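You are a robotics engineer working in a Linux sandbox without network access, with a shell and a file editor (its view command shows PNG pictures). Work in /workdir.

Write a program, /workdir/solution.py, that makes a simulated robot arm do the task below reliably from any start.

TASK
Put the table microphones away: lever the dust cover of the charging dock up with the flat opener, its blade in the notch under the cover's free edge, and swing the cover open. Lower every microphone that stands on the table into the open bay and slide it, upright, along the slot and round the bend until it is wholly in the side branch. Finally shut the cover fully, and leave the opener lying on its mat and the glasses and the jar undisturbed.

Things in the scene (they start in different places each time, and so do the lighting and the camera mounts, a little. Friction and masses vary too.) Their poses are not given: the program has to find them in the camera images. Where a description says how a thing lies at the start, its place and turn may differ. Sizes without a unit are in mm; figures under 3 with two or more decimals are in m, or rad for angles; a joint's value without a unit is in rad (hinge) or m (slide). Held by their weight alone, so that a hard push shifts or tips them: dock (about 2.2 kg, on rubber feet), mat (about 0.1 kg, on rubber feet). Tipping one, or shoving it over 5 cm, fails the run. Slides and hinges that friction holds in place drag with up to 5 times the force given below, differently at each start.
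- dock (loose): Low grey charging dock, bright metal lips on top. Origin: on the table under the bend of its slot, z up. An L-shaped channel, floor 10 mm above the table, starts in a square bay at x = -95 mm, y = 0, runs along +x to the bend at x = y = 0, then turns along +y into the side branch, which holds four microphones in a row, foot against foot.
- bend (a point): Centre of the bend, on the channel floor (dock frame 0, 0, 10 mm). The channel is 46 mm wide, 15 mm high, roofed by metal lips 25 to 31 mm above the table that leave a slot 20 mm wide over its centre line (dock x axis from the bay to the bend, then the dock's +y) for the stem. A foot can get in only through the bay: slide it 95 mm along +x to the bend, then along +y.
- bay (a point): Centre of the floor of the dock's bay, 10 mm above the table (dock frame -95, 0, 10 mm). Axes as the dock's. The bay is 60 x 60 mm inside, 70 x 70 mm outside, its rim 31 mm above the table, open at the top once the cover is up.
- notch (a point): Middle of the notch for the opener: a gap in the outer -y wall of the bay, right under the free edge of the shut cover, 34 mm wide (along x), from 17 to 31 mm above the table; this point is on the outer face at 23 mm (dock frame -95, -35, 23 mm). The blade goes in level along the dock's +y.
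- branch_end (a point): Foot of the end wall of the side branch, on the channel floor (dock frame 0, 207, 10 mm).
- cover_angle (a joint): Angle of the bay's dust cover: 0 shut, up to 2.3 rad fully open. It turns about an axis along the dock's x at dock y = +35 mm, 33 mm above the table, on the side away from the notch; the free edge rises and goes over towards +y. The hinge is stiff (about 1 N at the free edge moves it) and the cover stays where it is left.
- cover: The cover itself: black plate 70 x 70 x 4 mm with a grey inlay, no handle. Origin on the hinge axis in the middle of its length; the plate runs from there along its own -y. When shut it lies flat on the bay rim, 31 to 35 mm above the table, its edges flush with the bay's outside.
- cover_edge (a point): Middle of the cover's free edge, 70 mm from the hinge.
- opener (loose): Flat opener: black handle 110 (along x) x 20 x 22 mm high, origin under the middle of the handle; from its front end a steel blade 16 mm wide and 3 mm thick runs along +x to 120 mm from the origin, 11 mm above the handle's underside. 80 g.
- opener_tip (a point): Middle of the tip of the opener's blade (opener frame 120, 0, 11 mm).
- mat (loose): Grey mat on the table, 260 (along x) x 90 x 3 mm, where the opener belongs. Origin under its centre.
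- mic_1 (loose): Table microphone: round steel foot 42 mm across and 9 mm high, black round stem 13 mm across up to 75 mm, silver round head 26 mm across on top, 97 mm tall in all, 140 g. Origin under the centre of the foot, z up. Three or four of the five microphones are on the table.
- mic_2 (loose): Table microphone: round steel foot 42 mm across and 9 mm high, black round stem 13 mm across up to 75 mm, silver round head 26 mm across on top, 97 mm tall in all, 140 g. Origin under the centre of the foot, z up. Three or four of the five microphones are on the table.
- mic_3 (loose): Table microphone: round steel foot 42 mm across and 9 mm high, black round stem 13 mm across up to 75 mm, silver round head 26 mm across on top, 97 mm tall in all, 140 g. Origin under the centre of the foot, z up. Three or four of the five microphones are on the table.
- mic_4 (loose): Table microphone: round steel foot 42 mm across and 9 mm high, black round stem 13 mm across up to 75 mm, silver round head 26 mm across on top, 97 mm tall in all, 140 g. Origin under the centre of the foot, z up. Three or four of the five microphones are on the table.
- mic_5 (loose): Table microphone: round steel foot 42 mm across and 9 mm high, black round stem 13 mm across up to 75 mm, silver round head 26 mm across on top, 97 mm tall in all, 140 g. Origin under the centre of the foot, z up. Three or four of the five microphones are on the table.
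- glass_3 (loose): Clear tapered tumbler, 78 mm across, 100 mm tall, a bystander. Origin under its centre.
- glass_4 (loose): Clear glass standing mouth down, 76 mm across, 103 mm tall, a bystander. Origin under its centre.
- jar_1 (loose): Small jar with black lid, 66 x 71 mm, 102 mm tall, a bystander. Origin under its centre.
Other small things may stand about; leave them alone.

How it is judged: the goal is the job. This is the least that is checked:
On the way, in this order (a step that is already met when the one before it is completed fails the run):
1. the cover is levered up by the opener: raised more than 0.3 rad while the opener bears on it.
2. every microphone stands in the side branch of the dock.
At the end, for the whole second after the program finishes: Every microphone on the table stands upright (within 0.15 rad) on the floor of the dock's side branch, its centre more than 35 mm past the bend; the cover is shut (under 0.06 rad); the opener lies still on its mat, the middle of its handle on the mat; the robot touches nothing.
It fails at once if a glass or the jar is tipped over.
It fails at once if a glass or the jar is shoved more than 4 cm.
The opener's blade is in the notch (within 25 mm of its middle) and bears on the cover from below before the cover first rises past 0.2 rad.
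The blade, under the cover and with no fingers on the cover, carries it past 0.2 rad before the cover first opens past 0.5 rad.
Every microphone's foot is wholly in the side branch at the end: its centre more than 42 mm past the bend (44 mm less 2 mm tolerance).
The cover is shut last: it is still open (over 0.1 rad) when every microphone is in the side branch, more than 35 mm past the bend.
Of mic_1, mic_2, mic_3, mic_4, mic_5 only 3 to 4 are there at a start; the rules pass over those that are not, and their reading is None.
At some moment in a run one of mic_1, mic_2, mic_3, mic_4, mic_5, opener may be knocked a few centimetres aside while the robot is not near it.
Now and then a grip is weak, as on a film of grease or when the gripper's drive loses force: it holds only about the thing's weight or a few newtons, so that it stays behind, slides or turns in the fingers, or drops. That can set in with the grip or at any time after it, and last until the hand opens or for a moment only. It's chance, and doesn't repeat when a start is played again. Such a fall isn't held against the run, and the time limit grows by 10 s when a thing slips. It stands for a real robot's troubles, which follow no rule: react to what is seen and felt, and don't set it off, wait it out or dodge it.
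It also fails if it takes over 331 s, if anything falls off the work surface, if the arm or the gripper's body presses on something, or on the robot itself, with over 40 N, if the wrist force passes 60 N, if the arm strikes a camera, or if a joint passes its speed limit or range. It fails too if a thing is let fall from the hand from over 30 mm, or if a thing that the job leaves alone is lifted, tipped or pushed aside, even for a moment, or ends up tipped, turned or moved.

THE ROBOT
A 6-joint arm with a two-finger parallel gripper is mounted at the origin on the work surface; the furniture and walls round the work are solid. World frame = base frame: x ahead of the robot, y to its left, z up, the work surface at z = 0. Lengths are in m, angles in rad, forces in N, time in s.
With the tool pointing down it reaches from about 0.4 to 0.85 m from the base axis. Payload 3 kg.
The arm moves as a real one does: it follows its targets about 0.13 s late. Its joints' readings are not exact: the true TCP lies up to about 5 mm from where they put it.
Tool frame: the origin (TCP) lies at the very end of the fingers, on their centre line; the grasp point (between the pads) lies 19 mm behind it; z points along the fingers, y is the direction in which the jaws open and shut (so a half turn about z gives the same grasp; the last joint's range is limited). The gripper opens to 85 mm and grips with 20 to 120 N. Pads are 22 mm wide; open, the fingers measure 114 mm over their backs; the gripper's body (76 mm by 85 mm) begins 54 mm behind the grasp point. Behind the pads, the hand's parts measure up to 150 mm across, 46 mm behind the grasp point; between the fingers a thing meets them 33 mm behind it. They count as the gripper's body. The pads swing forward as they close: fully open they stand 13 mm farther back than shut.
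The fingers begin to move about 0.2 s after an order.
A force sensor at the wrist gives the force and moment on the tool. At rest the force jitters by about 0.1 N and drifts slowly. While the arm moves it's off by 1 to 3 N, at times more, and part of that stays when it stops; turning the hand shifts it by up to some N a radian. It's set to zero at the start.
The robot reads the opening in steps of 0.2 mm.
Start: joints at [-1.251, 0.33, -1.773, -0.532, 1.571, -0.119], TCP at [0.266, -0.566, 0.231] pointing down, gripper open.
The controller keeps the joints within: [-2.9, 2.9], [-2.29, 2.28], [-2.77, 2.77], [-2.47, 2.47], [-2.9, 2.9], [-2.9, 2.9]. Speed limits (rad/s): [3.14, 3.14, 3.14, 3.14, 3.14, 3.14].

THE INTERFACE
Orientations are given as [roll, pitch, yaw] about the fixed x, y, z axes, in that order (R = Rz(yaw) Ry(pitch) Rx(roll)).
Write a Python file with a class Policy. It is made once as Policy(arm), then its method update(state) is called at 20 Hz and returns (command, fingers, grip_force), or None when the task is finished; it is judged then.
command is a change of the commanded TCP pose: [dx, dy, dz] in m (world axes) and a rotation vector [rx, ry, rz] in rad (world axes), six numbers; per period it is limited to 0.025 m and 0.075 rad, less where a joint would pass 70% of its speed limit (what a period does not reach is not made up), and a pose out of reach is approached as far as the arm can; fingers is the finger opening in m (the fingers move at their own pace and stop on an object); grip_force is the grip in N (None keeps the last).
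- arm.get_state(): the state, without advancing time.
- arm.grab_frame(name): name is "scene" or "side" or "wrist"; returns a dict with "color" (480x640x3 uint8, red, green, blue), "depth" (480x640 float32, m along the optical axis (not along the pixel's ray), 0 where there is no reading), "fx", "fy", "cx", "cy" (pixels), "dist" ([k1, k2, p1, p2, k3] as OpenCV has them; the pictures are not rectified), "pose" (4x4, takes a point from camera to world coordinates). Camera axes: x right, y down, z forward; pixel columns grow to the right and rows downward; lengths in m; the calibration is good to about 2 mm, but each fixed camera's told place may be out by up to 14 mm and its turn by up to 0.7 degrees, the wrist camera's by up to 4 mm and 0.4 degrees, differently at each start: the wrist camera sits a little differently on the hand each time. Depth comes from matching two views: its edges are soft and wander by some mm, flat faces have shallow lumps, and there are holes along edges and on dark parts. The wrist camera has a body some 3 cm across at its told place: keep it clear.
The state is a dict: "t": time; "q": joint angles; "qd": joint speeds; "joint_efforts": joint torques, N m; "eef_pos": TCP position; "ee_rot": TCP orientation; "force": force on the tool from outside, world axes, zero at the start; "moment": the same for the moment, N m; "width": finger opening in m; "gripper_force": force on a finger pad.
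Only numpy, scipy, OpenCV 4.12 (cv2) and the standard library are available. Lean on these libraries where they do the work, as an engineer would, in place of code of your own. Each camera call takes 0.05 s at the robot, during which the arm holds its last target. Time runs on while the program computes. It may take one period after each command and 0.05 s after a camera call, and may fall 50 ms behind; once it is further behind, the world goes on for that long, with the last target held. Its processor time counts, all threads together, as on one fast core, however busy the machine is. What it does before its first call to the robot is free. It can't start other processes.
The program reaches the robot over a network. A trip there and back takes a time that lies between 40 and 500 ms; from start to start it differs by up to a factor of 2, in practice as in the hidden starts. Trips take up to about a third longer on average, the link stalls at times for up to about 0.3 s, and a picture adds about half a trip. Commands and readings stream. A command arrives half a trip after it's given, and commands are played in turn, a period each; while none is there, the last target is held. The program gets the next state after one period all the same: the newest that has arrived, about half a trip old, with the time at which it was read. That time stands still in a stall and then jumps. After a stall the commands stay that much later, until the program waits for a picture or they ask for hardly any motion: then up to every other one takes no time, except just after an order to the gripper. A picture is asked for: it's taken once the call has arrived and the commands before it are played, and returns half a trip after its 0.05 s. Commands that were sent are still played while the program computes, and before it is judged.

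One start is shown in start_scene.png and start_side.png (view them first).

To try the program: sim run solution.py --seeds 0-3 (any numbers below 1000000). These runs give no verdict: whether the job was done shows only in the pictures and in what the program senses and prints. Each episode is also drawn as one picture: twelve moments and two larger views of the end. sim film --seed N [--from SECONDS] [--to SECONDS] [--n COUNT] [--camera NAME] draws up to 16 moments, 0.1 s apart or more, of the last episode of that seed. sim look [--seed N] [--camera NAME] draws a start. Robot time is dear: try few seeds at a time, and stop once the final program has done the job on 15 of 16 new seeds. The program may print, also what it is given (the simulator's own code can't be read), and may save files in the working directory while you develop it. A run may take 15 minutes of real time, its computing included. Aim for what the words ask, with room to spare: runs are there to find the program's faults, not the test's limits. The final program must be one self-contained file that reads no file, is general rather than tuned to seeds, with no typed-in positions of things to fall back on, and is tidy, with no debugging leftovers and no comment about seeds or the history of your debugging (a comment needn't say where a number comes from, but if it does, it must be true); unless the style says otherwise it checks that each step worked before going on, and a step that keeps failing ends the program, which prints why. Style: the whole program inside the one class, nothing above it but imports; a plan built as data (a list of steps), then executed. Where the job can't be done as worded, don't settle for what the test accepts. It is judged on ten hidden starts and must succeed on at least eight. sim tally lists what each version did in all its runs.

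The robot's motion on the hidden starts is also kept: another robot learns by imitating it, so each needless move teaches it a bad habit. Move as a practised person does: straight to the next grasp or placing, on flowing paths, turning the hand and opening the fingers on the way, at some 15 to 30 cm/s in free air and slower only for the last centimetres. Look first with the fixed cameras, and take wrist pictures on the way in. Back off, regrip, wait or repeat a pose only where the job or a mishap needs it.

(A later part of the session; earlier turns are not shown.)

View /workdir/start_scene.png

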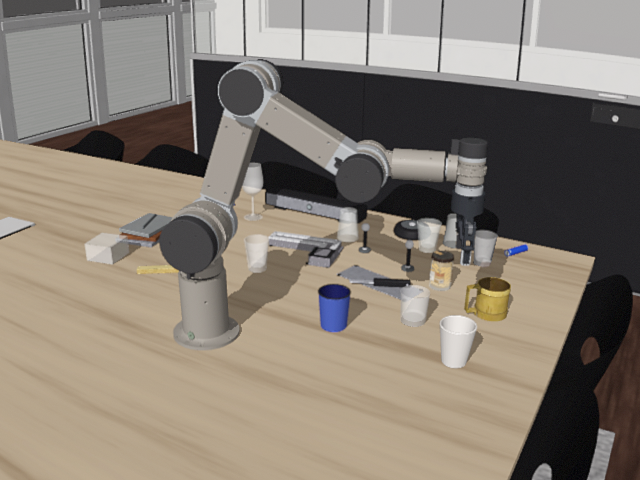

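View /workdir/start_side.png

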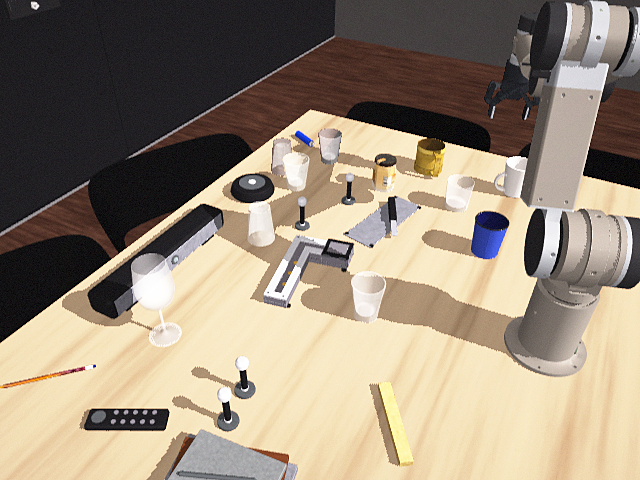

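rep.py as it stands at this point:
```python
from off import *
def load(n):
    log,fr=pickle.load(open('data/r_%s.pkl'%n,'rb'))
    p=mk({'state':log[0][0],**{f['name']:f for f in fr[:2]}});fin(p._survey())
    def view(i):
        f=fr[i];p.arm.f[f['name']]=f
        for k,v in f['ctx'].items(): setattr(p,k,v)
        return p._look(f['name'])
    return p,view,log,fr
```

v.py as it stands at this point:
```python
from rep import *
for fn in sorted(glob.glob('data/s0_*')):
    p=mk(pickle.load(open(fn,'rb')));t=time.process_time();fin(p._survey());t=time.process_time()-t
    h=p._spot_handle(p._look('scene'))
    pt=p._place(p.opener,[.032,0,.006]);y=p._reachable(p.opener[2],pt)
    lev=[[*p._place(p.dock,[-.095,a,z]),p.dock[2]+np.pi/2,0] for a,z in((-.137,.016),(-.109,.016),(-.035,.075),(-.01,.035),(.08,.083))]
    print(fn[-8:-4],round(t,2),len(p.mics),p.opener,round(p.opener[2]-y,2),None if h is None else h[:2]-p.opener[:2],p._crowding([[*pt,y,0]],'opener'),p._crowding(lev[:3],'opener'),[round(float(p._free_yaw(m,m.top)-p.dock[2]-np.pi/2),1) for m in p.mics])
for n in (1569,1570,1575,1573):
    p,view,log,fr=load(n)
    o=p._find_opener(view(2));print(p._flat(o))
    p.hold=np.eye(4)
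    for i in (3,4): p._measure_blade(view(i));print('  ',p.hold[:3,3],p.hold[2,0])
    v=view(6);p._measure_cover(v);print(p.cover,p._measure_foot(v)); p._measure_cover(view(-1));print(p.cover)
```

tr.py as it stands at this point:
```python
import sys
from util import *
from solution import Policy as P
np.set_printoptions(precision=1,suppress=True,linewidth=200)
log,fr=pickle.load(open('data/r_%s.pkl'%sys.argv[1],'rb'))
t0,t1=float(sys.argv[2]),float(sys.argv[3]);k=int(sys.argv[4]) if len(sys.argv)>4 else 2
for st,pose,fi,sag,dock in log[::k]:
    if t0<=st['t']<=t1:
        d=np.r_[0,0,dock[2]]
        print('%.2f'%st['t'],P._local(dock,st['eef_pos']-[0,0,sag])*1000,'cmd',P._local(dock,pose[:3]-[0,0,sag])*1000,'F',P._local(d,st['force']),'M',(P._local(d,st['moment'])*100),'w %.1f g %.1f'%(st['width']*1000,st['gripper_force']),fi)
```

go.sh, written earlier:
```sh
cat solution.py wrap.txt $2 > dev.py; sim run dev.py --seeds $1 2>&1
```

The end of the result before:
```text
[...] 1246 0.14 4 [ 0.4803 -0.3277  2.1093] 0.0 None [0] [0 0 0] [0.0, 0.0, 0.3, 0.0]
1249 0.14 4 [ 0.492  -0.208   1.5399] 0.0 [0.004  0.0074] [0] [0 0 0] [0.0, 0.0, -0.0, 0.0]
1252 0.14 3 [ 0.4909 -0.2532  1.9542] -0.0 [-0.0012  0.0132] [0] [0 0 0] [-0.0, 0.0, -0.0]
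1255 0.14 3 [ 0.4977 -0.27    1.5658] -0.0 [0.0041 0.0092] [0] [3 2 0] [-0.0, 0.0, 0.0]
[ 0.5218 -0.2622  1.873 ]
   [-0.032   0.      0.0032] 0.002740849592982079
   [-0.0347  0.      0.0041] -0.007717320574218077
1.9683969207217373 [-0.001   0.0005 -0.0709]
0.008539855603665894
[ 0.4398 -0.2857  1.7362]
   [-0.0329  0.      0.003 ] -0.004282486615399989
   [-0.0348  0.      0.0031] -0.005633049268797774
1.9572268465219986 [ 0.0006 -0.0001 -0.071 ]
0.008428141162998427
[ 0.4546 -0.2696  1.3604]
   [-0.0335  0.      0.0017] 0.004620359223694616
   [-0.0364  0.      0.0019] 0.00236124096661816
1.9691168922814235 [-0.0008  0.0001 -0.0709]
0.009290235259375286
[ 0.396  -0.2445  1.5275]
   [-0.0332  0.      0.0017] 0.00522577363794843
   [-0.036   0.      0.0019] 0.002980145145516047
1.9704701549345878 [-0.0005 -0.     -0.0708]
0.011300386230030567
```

```bash
cd /workdir; cat > v.py <<'E'
from rep import *
for k in ('1116','1122','1255'):
    p=mk(pickle.load(open(glob.glob('data/s0_*%s*'%k)[0],'rb')));fin(p._survey())
    b=p._local(p.dock,p.bystanders);m=(abs(b[:,0]+.095)<.08)&(abs(b[:,1]+.1)<.07)
    print(k,b[m],[p._local(p.dock,m.top) for m in p.mics])
E
python3 v.py; bash go.sh 2-5
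```

```text
1116 [[-0.1293 -0.097   0.0185]
 [-0.13   -0.1008  0.0163]
 [-0.1339 -0.099   0.0197]
 [-0.1349 -0.1023  0.018 ]
 [-0.1373 -0.103   0.0189]
 [-0.1408 -0.1071  0.018 ]
 [-0.1423 -0.1096  0.0171]
 [-0.1436 -0.1124  0.0159]
 [-0.1303 -0.0809  0.0268]
 [-0.1361 -0.0756  0.0337]
 [-0.1593 -0.0994  0.0303]
 [-0.1313 -0.0698  0.0317]
 [-0.1229 -0.0748  0.0201]
 [-0.159  -0.032   0.0701]
 [-0.1749 -0.0322  0.0789]
 [-0.1257 -0.0657  0.0247]] [array([-0.1732,  0.3746,  0.097 ]), array([ 0.1114, -0.1887,  0.097 ]), array([ 0.0807, -0.3364,  0.097 ])]
1122 [[-0.1319 -0.1043  0.018 ]
 [-0.1342 -0.105   0.0187]
 [-0.136  -0.1067  0.0184]
 [-0.1371 -0.1097  0.0168]
 [-0.1247 -0.0982  0.0155]
 [-0.1452 -0.0996  0.0255]
 [-0.1443 -0.1116  0.016 ]
 [-0.1629 -0.0517  0.0674]
 [-0.1533 -0.1048  0.0227]
 [-0.1598 -0.0392  0.0721]
 [-0.1641 -0.0358  0.0769]
 [-0.1686 -0.032   0.0822]
 [-0.1745 -0.0394  0.0798]
 [-0.1728 -0.0522  0.0694]
 [-0.1743 -0.0541  0.0688]
 [-0.1607 -0.1061  0.0226]
 [-0.1153 -0.0773  0.0163]] [array([-0.2099,  0.3159,  0.097 ]), array([-0.0271,  0.2949,  0.097 ]), array([ 0.1578, -0.2802,  0.097 ]), array([ 0.0894, -0.3616,  0.097 ])]
1255 [[-0.1414 -0.1594  0.0162]
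 [-0.1378 -0.1409  0.0237]
 [-0.1334 -0.1341  0.0228]
 [-0.1264 -0.1322  0.0171]
 [-0.165  -0.0924  0.066 ]
 [-0.1713 -0.0858  0.0742]
 [-0.1728 -0.1645  0.0198]
 [-0.1729 -0.1697  0.0162]
 [-0.1237 -0.1273  0.0157]
 [-0.1654 -0.0828  0.0699]
 [-0.1719 -0.0757  0.0785]
 [-0.1733 -0.0602  0.0841]
 [-0.1662 -0.0594  0.0777]
 [-0.1704 -0.0567  0.0819]
 [-0.1652 -0.0571  0.0757]
 [-0.172  -0.0497  0.0848]
 [-0.1742 -0.0504  0.0855]
 [-0.1697 -0.0496  0.0805]
 [-0.1739 -0.039   0.0814]
 [-0.1745 -0.0384  0.0791]
 [-0.14   -0.0843  0.0229]
 [-0.1423 -0.0808  0.0234]
 [-0.1428 -0.0802  0.0209]
 [-0.1426 -0.081   0.0169]
 [-0.1445 -0.0782  0.0168]] [array([-0.173 ,  0.1169,  0.097 ]), array([ 0.1616, -0.2905,  0.097 ]), array([ 0.1546, -0.2008,  0.097 ])]
seed 2: ran (67.37 s, 0.08 s of it while the program computed)
  peaks (forces smoothed over 0.04 s; joint_speed as a share of its limit): {'wrist_N': 10.72, 'joint_speed': 0.34}
  printed:
       handle [-0.0488  0.0004]
      0.0 s  done: survey the table
       dock d [-12.7  -5.6  -4.4]
       hold [-0.0333  0.      0.0017] 0.004 True
       dock d [-1.1 -0.7  6.7]
       hold [-0.0364  0.      0.0019] 0.001 True
       cover True 1.971
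     10.0 s  done: lever the cover open
     12.2 s  done: lay the opener on its mat
     24.2 s  done: stow microphone 3
     34.9 s  done: stow microphone 4
     45.2 s  done: stow microphone 1
     55.2 s  done: stow microphone 2
     55.5 s  done: check that no microphone is left
       row [[1.0, 98.0, 108.0], [1.0, 56.0, 108.0], [1.0, 182.0, 108.0], [1.0, 141.0, 108.0]]
       cover True 0.01
     59.8 s  done: shut the cover
       handle [-0.0182  0.0468]
     60.1 s  done: check that the opener is on its mat
     65.0 s  done: put the opener back on its mat
     65.9 s  done: take the hand away
    The job is done.
    /workdir/data/r_1834.pkl
seed 3: ran (55.39 s, 0.08 s of it while the program computed)
  peaks (forces smoothed over 0.04 s; joint_speed as a share of its limit): {'wrist_N': 14.65, 'joint_speed': 0.48}
  printed:
       handle [-0.0331 -0.0161]
      0.0 s  done: survey the table
       dock d [ 2.1 -5.1 33.3]
       hold [-0.0329  0.      0.0016] 0.006 True
       dock d [ -0.9  -0.6 -11.7]
       hold [-0.036   0.      0.0018] 0.003 True
       cover True 1.912
     10.2 s  done: lever the cover open
     12.5 s  done: lay the opener on its mat
     23.1 s  done: stow microphone 3
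     32.8 s  done: stow microphone 2
     42.9 s  done: stow microphone 1
     43.2 s  done: check that no microphone is left
       row [[1.0, 99.0, 108.0], [1.0, 140.0, 108.0], [1.0, 183.0, 108.0]]
       cover True 0.01
     47.5 s  done: shut the cover
       handle [0.0121 0.0707]
     47.8 s  done: check that the opener is on its mat
     53.0 s  done: put the opener back on its mat
     54.0 s  done: take the hand away
    The job is done.
    /workdir/data/r_1831.pkl
seed 4: ran (55.92 s, 0.15 s of it while the program computed)
  peaks (forces smoothed over 0.04 s; joint_speed as a share of its limit): {'wrist_N': 11.04, 'joint_speed': 0.31}
  printed:
       handle [-0.0318 -0.0072]
      0.0 s  done: survey the table
       dock d [-11.3   4.2  -0.7]
       hold [-0.0332  0.      0.0026] 0.006 True
       hold [-0.0357  0.      0.0029] 0.002 True
       cover True 1.942
     10.3 s  done: lever the cover open
     12.7 s  done: lay the opener on its mat
     17.4 s  could not stow microphone 2: it slipped out of the fingers
       foot [-0.0001 -0.0012 -0.0726]
     26.0 s  done: stow microphone 2
     36.2 s  done: stow microphone 1
     46.8 s  done: stow microphone 3
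     47.0 s  done: check that no microphone is left
       row [[0.0, 141.0, 107.0], [1.0, 182.0, 107.0], [-0.0, 100.0, 107.0]]
       cover True 0.023
     51.2 s  could not shut the cover: the cover is still open by 0.023 rad
       row [[0.0, 141.0, 107.0], [1.0, 182.0, 107.0], [-0.0, 100.0, 107.0]]
     54.1 s  done: shut the cover
       handle [-0.0286 -0.0019]
     54.3 s  done: check that the opener is on its mat
    The job is done.
    /workdir/data/r_1833.pkl
seed 5: ran (48.99 s, 0.16 s of it while the program computed)
  peaks (forces smoothed over 0.04 s; joint_speed as a share of its limit): {'wrist_N': 10.54, 'joint_speed': 0.3}
  printed:
       handle [-0.0541  0.0086]
      0.0 s  done: survey the table
       dock d [ -2.6   6.1 -44. ]
       hold [-0.0332  0.      0.0029] -0.004 True
       dock d [-1.2 -0.2  5.2]
       hold [-0.035  0.     0.003] -0.005 True
       cover True 1.97
     10.3 s  done: lever the cover open
     12.8 s  done: lay the opener on its mat
     22.9 s  done: stow microphone 3
     32.7 s  done: stow microphone 2
     42.4 s  done: stow microphone 1
     42.7 s  done: check that no microphone is left
       row [[-0.0, 99.0, 107.0], [0.0, 141.0, 108.0], [0.0, 182.0, 108.0]]
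       cover True 0.017
     47.0 s  done: shut the cover
       handle [-0.0215 -0.0005]
     47.3 s  done: check that the opener is on its mat
    The job is done.
    /workdir/data/r_1836.pkl
seed 2 drawn, picture: /workdir/pics/film_35_2.png
seed 3 drawn, picture: /workdir/pics/film_35_3.png
seed 4 drawn, picture: /workdir/pics/film_35_4.png
seed 5 drawn, picture: /workdir/pics/film_35_5.png
4 run
```

```bash
cd /workdir; python3 tr.py 1833 15.7 18 1; python3 tr.py 1833 49 50.6 1;python3 tr.py 1836 45 46.4 1; sim film --seed 4 --from 16 --to 18.5 --n 12 --camera wrist
```

View /workdir/pics/film_35_3.png

```text
15.72 [ 120.1 -195.5  121.5] cmd [ 116.5 -189.4  101.5] F [3.1 1.8 0.1] M [ 8.1 -8.7  4. ] w 50.0 g 0.0 0.05
15.78 [ 119.7 -193.9  118.8] cmd [ 116.5 -189.4   97.2] F [3.2 2.1 0.2] M [ 7.6 -8.5  3.6] w 50.0 g 0.0 0.05
15.82 [ 119.5 -192.7  116.1] cmd [ 116.5 -189.4   92.3] F [ 2.7  2.4 -0.2] M [ 7.  -8.6  4.1] w 50.0 g 0.0 0.05
15.88 [ 119.3 -191.7  113.1] cmd [ 116.5 -189.4   87.4] F [3.5 2.1 0.5] M [ 7.4 -8.9  4.1] w 50.0 g 0.0 0.05
15.93 [ 119.1 -191.   109.5] cmd [ 116.5 -189.4   82.5] F [3.5 1.9 0.4] M [ 6.7 -9.7  3.9] w 50.0 g 0.0 0.05
15.97 [ 118.6 -190.5  105.2] cmd [ 116.5 -189.4   77.6] F [2.9 2.2 0.2] M [ 7.2 -8.7  4.4] w 50.0 g 0.0 0.05
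16.02 [ 118.2 -190.2  100.5] cmd [ 116.5 -189.4   73.5] F [ 2.7  1.7 -0.4] M [ 7.  -9.4  4.4] w 50.0 g 0.0 0.05
16.07 [ 117.8 -190.    95.5] cmd [ 116.5 -189.4   71.3] F [2.6 1.5 0. ] M [ 6.7 -9.   4.3] w 50.0 g 0.0 0.05
16.12 [ 117.5 -189.9   90.4] cmd [ 116.5 -189.4   70.1] F [ 3.2  2.2 -0.6] M [ 6.5 -9.4  4. ] w 50.0 g 0.0 0.05
16.18 [ 117.3 -189.8   85.3] cmd [ 116.5 -189.4   70.1] F [ 2.5  2.1 -0.1] M [ 6.3 -8.7  3.6] w 50.0 g 0.0 0.0
16.23 [ 117.1 -189.8   80.5] cmd [ 116.5 -189.4   70.1] F [ 2.7  2.4 -0.3] M [ 6.4 -8.8  4.5] w 50.0 g 0.0 0.0
16.27 [ 116.8 -189.8   76.4] cmd [ 116.5 -189.4   70.1] F [ 2.9  2.2 -0.7] M [ 5.6 -9.3  3.8] w 50.0 g 0.0 0.0
16.32 [ 116.7 -189.7   73.6] cmd [ 116.5 -189.4   70.1] F [ 3.   2.1 -0.7] M [ 6.  -9.3  3.9] w 50.0 g 0.0 0.0
16.38 [ 116.6 -189.7   72. ] cmd [ 116.5 -189.4   70.1] F [ 2.9  2.2 -0.3] M [ 5.7 -8.6  3.7] w 50.0 g 0.0 0.0
16.43 [ 116.6 -189.7   71.2] cmd [ 116.5 -189.4   70.1] F [ 2.9  2.  -0. ] M [ 6.6 -9.2  3.8] w 50.0 g 0.0 0.0
16.48 [ 116.7 -189.7   71. ] cmd [ 116.5 -189.4   70.1] F [2.9 2.  0.2] M [ 6.3 -9.7  4.5] w 49.5 g 0.0 0.0
16.52 [ 116.7 -189.7   70.9] cmd [ 116.5 -189.4   70.1] F [3.  2.  0.2] M [ 6.3 -9.2  3.8] w 43.0 g 0.0 0.0
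16.57 [ 116.7 -189.7   70.8] cmd [ 116.5 -189.4   70.1] F [3.2 2.  0.1] M [ 6.6 -9.4  4.2] w 35.5 g 0.0 0.0
16.62 [ 116.7 -189.7   70.8] cmd [ 116.5 -189.4   70.1] F [3.3 2.1 0.1] M [ 6.3 -9.   4.1] w 28.1 g 0.0 0.0
16.68 [ 116.9 -189.7   71. ] cmd [ 116.5 -189.4   70.1] F [2.5 2.1 7.4] M [8.5 3.  3.9] w 23.7 g 44.3 0.0
16.73 [ 116.9 -189.7   71. ] cmd [ 116.5 -189.4   70.1] F [2.6 2.1 3.3] M [7.7 2.6 4.1] w 23.7 g 44.1 0.0
16.77 [ 116.9 -189.7   71. ] cmd [ 116.5 -189.4   71.4] F [2.6 2.4 3.4] M [8.  2.7 5. ] w 23.7 g 44.1 0.0
16.82 [ 116.9 -189.7   71.1] cmd [ 116.5 -189.4   73.5] F [2.6 2.3 3.4] M [7.4 1.9 4.3] w 23.7 g 44.1 0.0
16.88 [ 116.9 -189.7   71. ] cmd [ 116.5 -189.4   77.7] F [3.  2.2 3.1] M [ 8.7 -4.2  4.6] w 23.7 g 44.0 0.0
16.93 [ 116.9 -189.7   71. ] cmd [ 116.5 -189.4   83.6] F [ 2.9  2.3 -1.1] M [ 6.4 -6.2  3.8] w 24.8 g 14.0 0.0
16.98 [ 116.9 -189.7   71. ] cmd [ 116.5 -189.4   91.2] F [ 3.3  2.1 -0.3] M [  6.2 -10.7   3.5] w 25.2 g 8.4 0.0
17.02 [ 116.9 -189.7   71. ] cmd [ 116.5 -189.4  100.5] F [ 2.9  2.2 -0.3] M [  6.4 -10.3   4. ] w 25.2 g 7.5 0.0
17.07 [ 116.6 -189.6   71.4] cmd [ 116.5 -189.4  111.5] F [ 3.6  2.2 -0.9] M [  8.3 -13.1   3.6] w 25.2 g 7.2 0.0
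17.12 [ 115.6 -189.5   73.8] cmd [ 116.5 -189.4  122.3] F [ 2.8  2.  -1.5] M [ 6.8 -9.2  4.3] w 25.2 g 5.2 0.0
17.18 [ 114.8 -189.3   78.6] cmd [ 116.5 -189.4  131.5] F [ 3.1  2.3 -1.3] M [  6.7 -12.2   4.1] w 25.2 g 4.9 0.0
17.23 [ 113.8 -189.1   85. ] cmd [ 116.4 -189.3  138.9] F [ 3.7  1.9 -0.6] M [  7.9 -15.5   4.2] w 25.2 g 4.3 0.0
17.27 [ 112.8 -189.    92.6] cmd [ 116.  -188.9  144.8] F [ 3.   1.6 -0.5] M [ 7.6 -9.1  4.2] w 21.2 g 0.0 0.0
17.32 [ 112.7 -189.   102.1] cmd [ 114.9 -188.   149.9] F [3.6 3.  0.6] M [ 6.2 -9.7  3.7] w 13.0 g 0.0 0.0
17.38 [ 112.9 -189.   112. ] cmd [ 114.9 -188.   151. ] F [3.4 2.1 1. ] M [  6.2 -10.4   4.8] w 5.0 g 0.0 0.05
17.43 [ 113.1 -189.   121.2] cmd [ 114.9 -188.   153.3] F [3.2 1.9 0.3] M [  6.7 -10.4   4.5] w 0.2 g 0.0 0.05
17.48 [ 113.1 -189.   129.1] cmd [ 114.9 -188.   157.3] F [3.8 1.8 0.2] M [  6.4 -11.3   4.5] w 0.0 g 0.0 0.05
17.52 [ 112.6 -188.9  135.7] cmd [ 114.9 -188.   161.3] F [2.4 2.3 0.6] M [ 3.4 -9.5  3.7] w 0.0 g 0.0 0.05
17.57 [ 112.5 -188.3  140.8] cmd [ 115.  -188.5  164.3] F [3.4 2.8 0.8] M [ 7.4 -9.   4.4] w 0.0 g 0.0 0.05
17.62 [ 112.7 -188.1  145.1] cmd [ 115.4 -190.6  164.6] F [ 3.1  1.8 -0. ] M [ 7.1 -9.6  4.3] w 0.0 g 0.0 0.05
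17.68 [ 113.  -187.9  149.1] cmd [ 115.7 -192.4  162.4] F [3.8 2.2 0.1] M [ 6.7 -9.7  4.3] w 0.6 g 0.0 0.05
17.73 [ 113.4 -188.   153.5] cmd [ 116.  -194.   159.6] F [ 3.5  2.7 -0. ] M [ 7.1 -9.5  4.6] w 7.1 g 0.0 0.05
17.77 [ 113.9 -188.   157.7] cmd [ 116.5 -196.4  155.6] F [3.9 2.4 0.7] M [ 6.3 -9.   4. ] w 14.5 g 0.0 0.05
17.82 [ 114.5 -188.2  160.9] cmd [ 117.  -199.6  150.2] F [3.  1.8 1.4] M [ 6.1 -8.7  4.1] w 22.0 g 0.0 0.05
17.88 [ 115.1 -188.3  162.2] cmd [ 117.6 -202.4  145.3] F [3.  2.1 0.1] M [  6.6 -11.    3.7] w 29.6 g 0.0 0.05
17.93 [ 115.4 -188.3  162.5] cmd [ 117.9 -204.5  141.8] F [3.2 2.7 0.4] M [  8.9 -10.3   4.7] w 37.1 g 0.0 0.05
17.98 [ 115.3 -189.1  161.9] cmd [ 118.1 -205.6  140. ] F [2.5 3.1 0.9] M [11.1 -3.8  4.1] w 44.5 g 0.0 0.05
49.02 [-96.4  76.4  84.3] cmd [-95.   48.7  88.8] F [3.7 1.8 0.5] M [  6.  -10.9   4.4] w 0.0 g 0.0 0.0
49.08 [-96.9  71.4  83.4] cmd [-95.   43.8  88.8] F [3.8 7.2 3.3] M [ 87.5 -11.1   4.7] w 0.0 g 2.4 0.0
49.12 [-96.6  66.5  84.3] cmd [-95.   38.9  88.4] F [2.6 6.4 3.7] M [74.2  4.   3.6] w 0.0 g 2.0 0.0
49.17 [-96.4  61.3  85.4] cmd [-95.   34.   87.6] F [1.5 5.  2.9] M [64.  10.8  2.8] w -0.0 g 1.7 0.0
49.23 [-96.2  56.1  86.4] cmd [-95.   29.3  86.3] F [1.4 4.9 1.9] M [56.9 26.9  2. ] w -0.0 g 1.5 0.0
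49.27 [-96.   50.9  87.1] cmd [-95.   24.6  84.6] F [0.4 4.4 0.1] M [52.5 36.1  2.1] w -0.0 g 1.3 0.0
49.33 [-95.9  45.8  87.5] cmd [-95.   20.2  82.5] F [ 1.   4.5 -0.4] M [63.  29.7  2.2] w -0.0 g 1.5 0.0
49.38 [-95.8  40.7  87.4] cmd [-95.   15.9  80.1] F [ 0.8  4.8 -1.6] M [66.6 34.7  2. ] w -0.0 g 1.5 0.0
49.42 [-95.6  35.8  87. ] cmd [-95.   11.9  77.2] F [ 0.9  4.9 -1. ] M [69.6 29.3  2.9] w -0.0 g 1.5 0.0
49.48 [-95.2  31.   86.7] cmd [-95.    8.1  74.1] F [ 2.2  5.3 -1.8] M [72.7 11.4  3.6] w 0.0 g 1.4 0.0
49.52 [-94.4  26.4  86.9] cmd [-95.    4.6  70.6] F [ 3.2  4.6 -1.6] M [72.2 10.   3.7] w 0.0 g 1.4 0.0
49.58 [-93.7  22.   86.4] cmd [-95.    1.5  66.8] F [ 2.5  5.3 -0.6] M [70.1 20.   3.9] w 0.0 g 1.4 0.0
49.62 [-93.5  17.7  84.3] cmd [-95.   -1.3  62.7] F [1.3 3.1 2.5] M [35.6 34.5  2.4] w -0.0 g 1.4 0.0
49.67 [-93.4  13.5  81.4] cmd [-95.   -3.7  58.5] F [2.9 2.3 3.1] M [20.1  3.6  3.8] w -0.0 g 1.5 0.0
49.73 [-93.4   9.6  78.2] cmd [-95.   -5.7  54.1] F [3.4 2.3 3.5] M [ 13.4 -10.4   4.1] w -0.0 g 1.5 0.0
49.77 [-93.4   6.   74.7] cmd [-95.   -6.9  50.9] F [3.3 2.  4. ] M [  4.6 -11.1   4.2] w -0.0 g 1.5 0.0
49.83 [-93.3   2.7  71. ] cmd [-95.   -7.6  48.9] F [2.8 1.5 4.4] M [-1.4 -9.3  4.5] w -0.0 g 1.6 0.0
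49.88 [-93.3  -0.3  67. ] cmd [-95.   -8.1  47. ] F [2.9 1.1 4.5] M [ -9.2 -10.6   4.2] w -0.0 g 1.6 0.0
49.92 [-93.3  -2.8  63. ] cmd [-95.   -8.5  45.1] F [2.8 0.7 4.3] M [-17.9 -11.4   4.2] w -0.0 g 1.6 0.0
49.98 [-93.3  -5.   59.1] cmd [-95.   -8.9  43.2] F [3.1 0.1 4.5] M [-22.8 -13.8   4.5] w -0.0 g 1.6 0.0
50.02 [-93.3  -6.7  55.8] cmd [-95.   -9.3  41.2] F [ 3.6 -0.3  4.1] M [-27.6 -23.    4.7] w -0.0 g 1.6 0.0
50.08 [-93.5  -7.8  52.9] cmd [-95.   -9.5  39.3] F [ 4.6 -0.3  4. ] M [-28.3 -37.1   4.3] w -0.0 g 1.6 0.0
50.12 [-93.7  -8.5  50.3] cmd [-95.   -9.7  37.3] F [ 5.2 -0.4  3.3] M [-29.6 -42.9   5.5] w -0.0 g 1.6 0.0
50.17 [-93.9  -9.   47.8] cmd [-95.   -9.9  35.5] F [ 5.1 -0.3  3.5] M [-29.2 -44.7   5.3] w -0.0 g 1.6 0.0
50.23 [-94.1  -9.3  45.6] cmd [-95.  -10.   34.6] F [ 5.1 -0.4  3.7] M [-31.3 -46.2   4.7] w -0.0 g 1.6 0.0
50.27 [-94.2  -9.6  43.3] cmd [-95.  -10.   34.6] F [4.8 0.  3.7] M [-33.6 -46.7   5.3] w -0.0 g 1.6 0.0
50.33 [-94.4  -9.9  41.2] cmd [-95.  -10.   34.6] F [ 5.  -0.1  3.3] M [-33.7 -47.1   5.9] w -0.0 g 1.6 0.0
50.38 [-94.5 -10.1  39.1] cmd [-95.  -10.   34.6] F [5.1 0.3 2.7] M [-32.1 -51.4   5.8] w -0.0 g 1.6 0.0
50.42 [-94.6 -10.2  37.4] cmd [-95.  -10.   34.6] F [5.9 0.1 2.2] M [-26.3 -61.1   5.8] w -0.0 g 1.6 0.0
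50.48 [-94.7 -10.3  36.3] cmd [-95.  -10.   35.8] F [6.2 0.8 2.8] M [-14.7 -63.6   6.1] w -0.0 g 1.6 0.0
50.52 [-94.8 -10.3  35.7] cmd [-95.  -10.   37.8] F [6.1 0.8 2.8] M [-11.9 -63.    5.7] w -0.0 g 1.6 0.0
50.58 [-94.8 -10.3  35.4] cmd [-95.  -10.   41.8] F [6.3 0.9 2.9] M [-14.  -65.1   5.4] w -0.0 g 1.6 0.0
45.02 [-96.   60.   85.8] cmd [-95.   29.   86.2] F [-0.4 -2.  -0.1] M [ 0.9 16.6  9.8] w -0.0 g 0.5 0.0
45.07 [-95.9  54.8  86.8] cmd [-95.   24.4  84.5] F [-1.  -1.8 -0.1] M [ 0.2 14.7  9.3] w 0.0 g 0.5 0.0
45.12 [-95.9  49.6  87.2] cmd [-95.   19.9  82.4] F [ 0.1 -2.   0.9] M [ 0.8  3.2 10.4] w 0.0 g 0.6 0.0
45.17 [-95.8  44.5  87.6] cmd [-95.   15.7  79.9] F [-0.2 -1.9 -0.7] M [ 5.5  9.6 10.5] w 0.0 g 0.6 0.0
45.21 [-95.6  40.3  87.5] cmd [-95.   11.7  77.1] F [-0.9 -1.7 -0.4] M [6.5 9.7 9.7] w 0.0 g 0.6 0.0
45.27 [-95.4  34.6  87. ] cmd [-95.    7.9  73.9] F [-0.3 -1.8 -1.3] M [ 8.1  6.8 10.2] w 0.0 g 0.6 0.0
45.32 [-94.9  29.8  87. ] cmd [-95.    4.5  70.4] F [ 0.4 -1.8 -0.7] M [8.2 6.  9.5] w 0.0 g 0.6 0.0
45.37 [-94.1  25.3  87.2] cmd [-95.    1.3  66.5] F [ 0.7 -1.8  1.2] M [7.3 6.1 9.9] w 0.0 g 0.5 0.0
45.42 [-93.6  20.9  86.1] cmd [-95.   -1.5  62.5] F [ 0.3 -2.2  0.7] M [ 3.3 15.   9.7] w 0.0 g 0.5 0.0
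45.47 [-93.6  16.6  83.6] cmd [-95.   -3.9  58.2] F [ 0.9 -2.4  2.1] M [-12.4   1.   10.4] w 0.0 g 0.6 0.0
45.51 [-93.6  13.2  81.1] cmd [-95.   -5.8  53.9] F [ 0.6 -2.7  1.7] M [-14.4  -4.5  10.1] w 0.0 g 0.6 0.0
45.57 [-93.8   8.7  76.9] cmd [-95.   -6.9  50.9] F [ 0.6 -2.7  1.2] M [-17.4  -7.1  10.9] w 0.0 g 0.6 0.0
45.61 [-93.9   5.7  73.9] cmd [-95.   -7.5  48.9] F [ 0.5 -2.8  1.8] M [-19.1  -5.4  10.7] w 0.0 g 0.6 0.0
45.67 [-93.9   2.   69.5] cmd [-95.   -8.1  47. ] F [ 0.5 -4.   2. ] M [-23.3  -2.6  10.2] w 0.0 g 0.6 0.0
45.72 [-93.9  -0.9  65.5] cmd [-95.   -8.5  45.1] F [ 0.8 -3.7  2.6] M [-26.   -4.2  10.9] w 0.0 g 0.6 0.0
45.77 [-93.9  -3.3  61.4] cmd [-95.   -8.9  43.2] F [ 0.7 -4.1  1.6] M [-28.6  -4.9  11.5] w 0.0 g 0.6 0.0
45.81 [-93.9  -4.9  58.3] cmd [-95.   -9.3  41.2] F [ 0.6 -3.8  1.2] M [-31.4  -6.8  10.8] w 0.0 g 0.6 0.0
45.87 [-94.   -6.5  54.5] cmd [-95.   -9.5  39.3] F [ 1.6 -3.6  1.9] M [-30.7 -11.7  11.2] w -0.0 g 0.6 0.0
45.91 [-94.1  -7.3  52.2] cmd [-95.   -9.7  37.3] F [ 0.9 -3.3  1.7] M [-30.8 -12.8  11.1] w -0.0 g 0.5 0.0
45.96 [-94.3  -8.   49.7] cmd [-95.   -9.9  35.5] F [ 0.8 -3.5  1.6] M [-30.7 -13.   10.4] w -0.0 g 0.5 0.0
46.01 [-94.4  -8.6  47.4] cmd [-95.  -10.   34.6] F [ 1.2 -3.3  1. ] M [-32.6 -13.2  11.2] w -0.0 g 0.5 0.0
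46.07 [-94.5  -9.   44.8] cmd [-95.  -10.   34.6] F [ 0.7 -3.4  1.4] M [-33.8 -13.4  11. ] w -0.0 g 0.5 0.0
46.12 [-94.6  -9.3  42.7] cmd [-95.  -10.   34.6] F [ 0.8 -3.3  1.4] M [-34.1 -13.   10.9] w -0.0 g 0.5 0.0
46.16 [-94.7  -9.6  40.9] cmd [-95.  -10.   34.6] F [ 1.3 -3.8  1.3] M [-34.2 -15.   10.9] w -0.0 g 0.5 0.0
46.22 [-94.8  -9.8  38.6] cmd [-95.  -10.   34.6] F [ 1.7 -3.5  1.5] M [-31.1 -19.7  11.6] w -0.0 g 0.5 0.0
46.27 [-94.8 -10.   37. ] cmd [-95.  -10.   35.8] F [ 1.6 -3.2  1. ] M [-22.1 -21.9  11.6] w -0.0 g 0.5 0.0
46.32 [-95.  -10.1  36. ] cmd [-95.  -10.   37.8] F [ 1.4 -3.2  1.1] M [-18.6 -20.6  11.7] w -0.0 g 0.5 0.0
46.37 [-95.  -10.1  35.5] cmd [-95.  -10.   41.8] F [ 1.4 -3.1  1. ] M [-16.8 -20.2  11.5] w -0.0 g 0.5 0.0
picture: /workdir/pics/part_2_4.png
```

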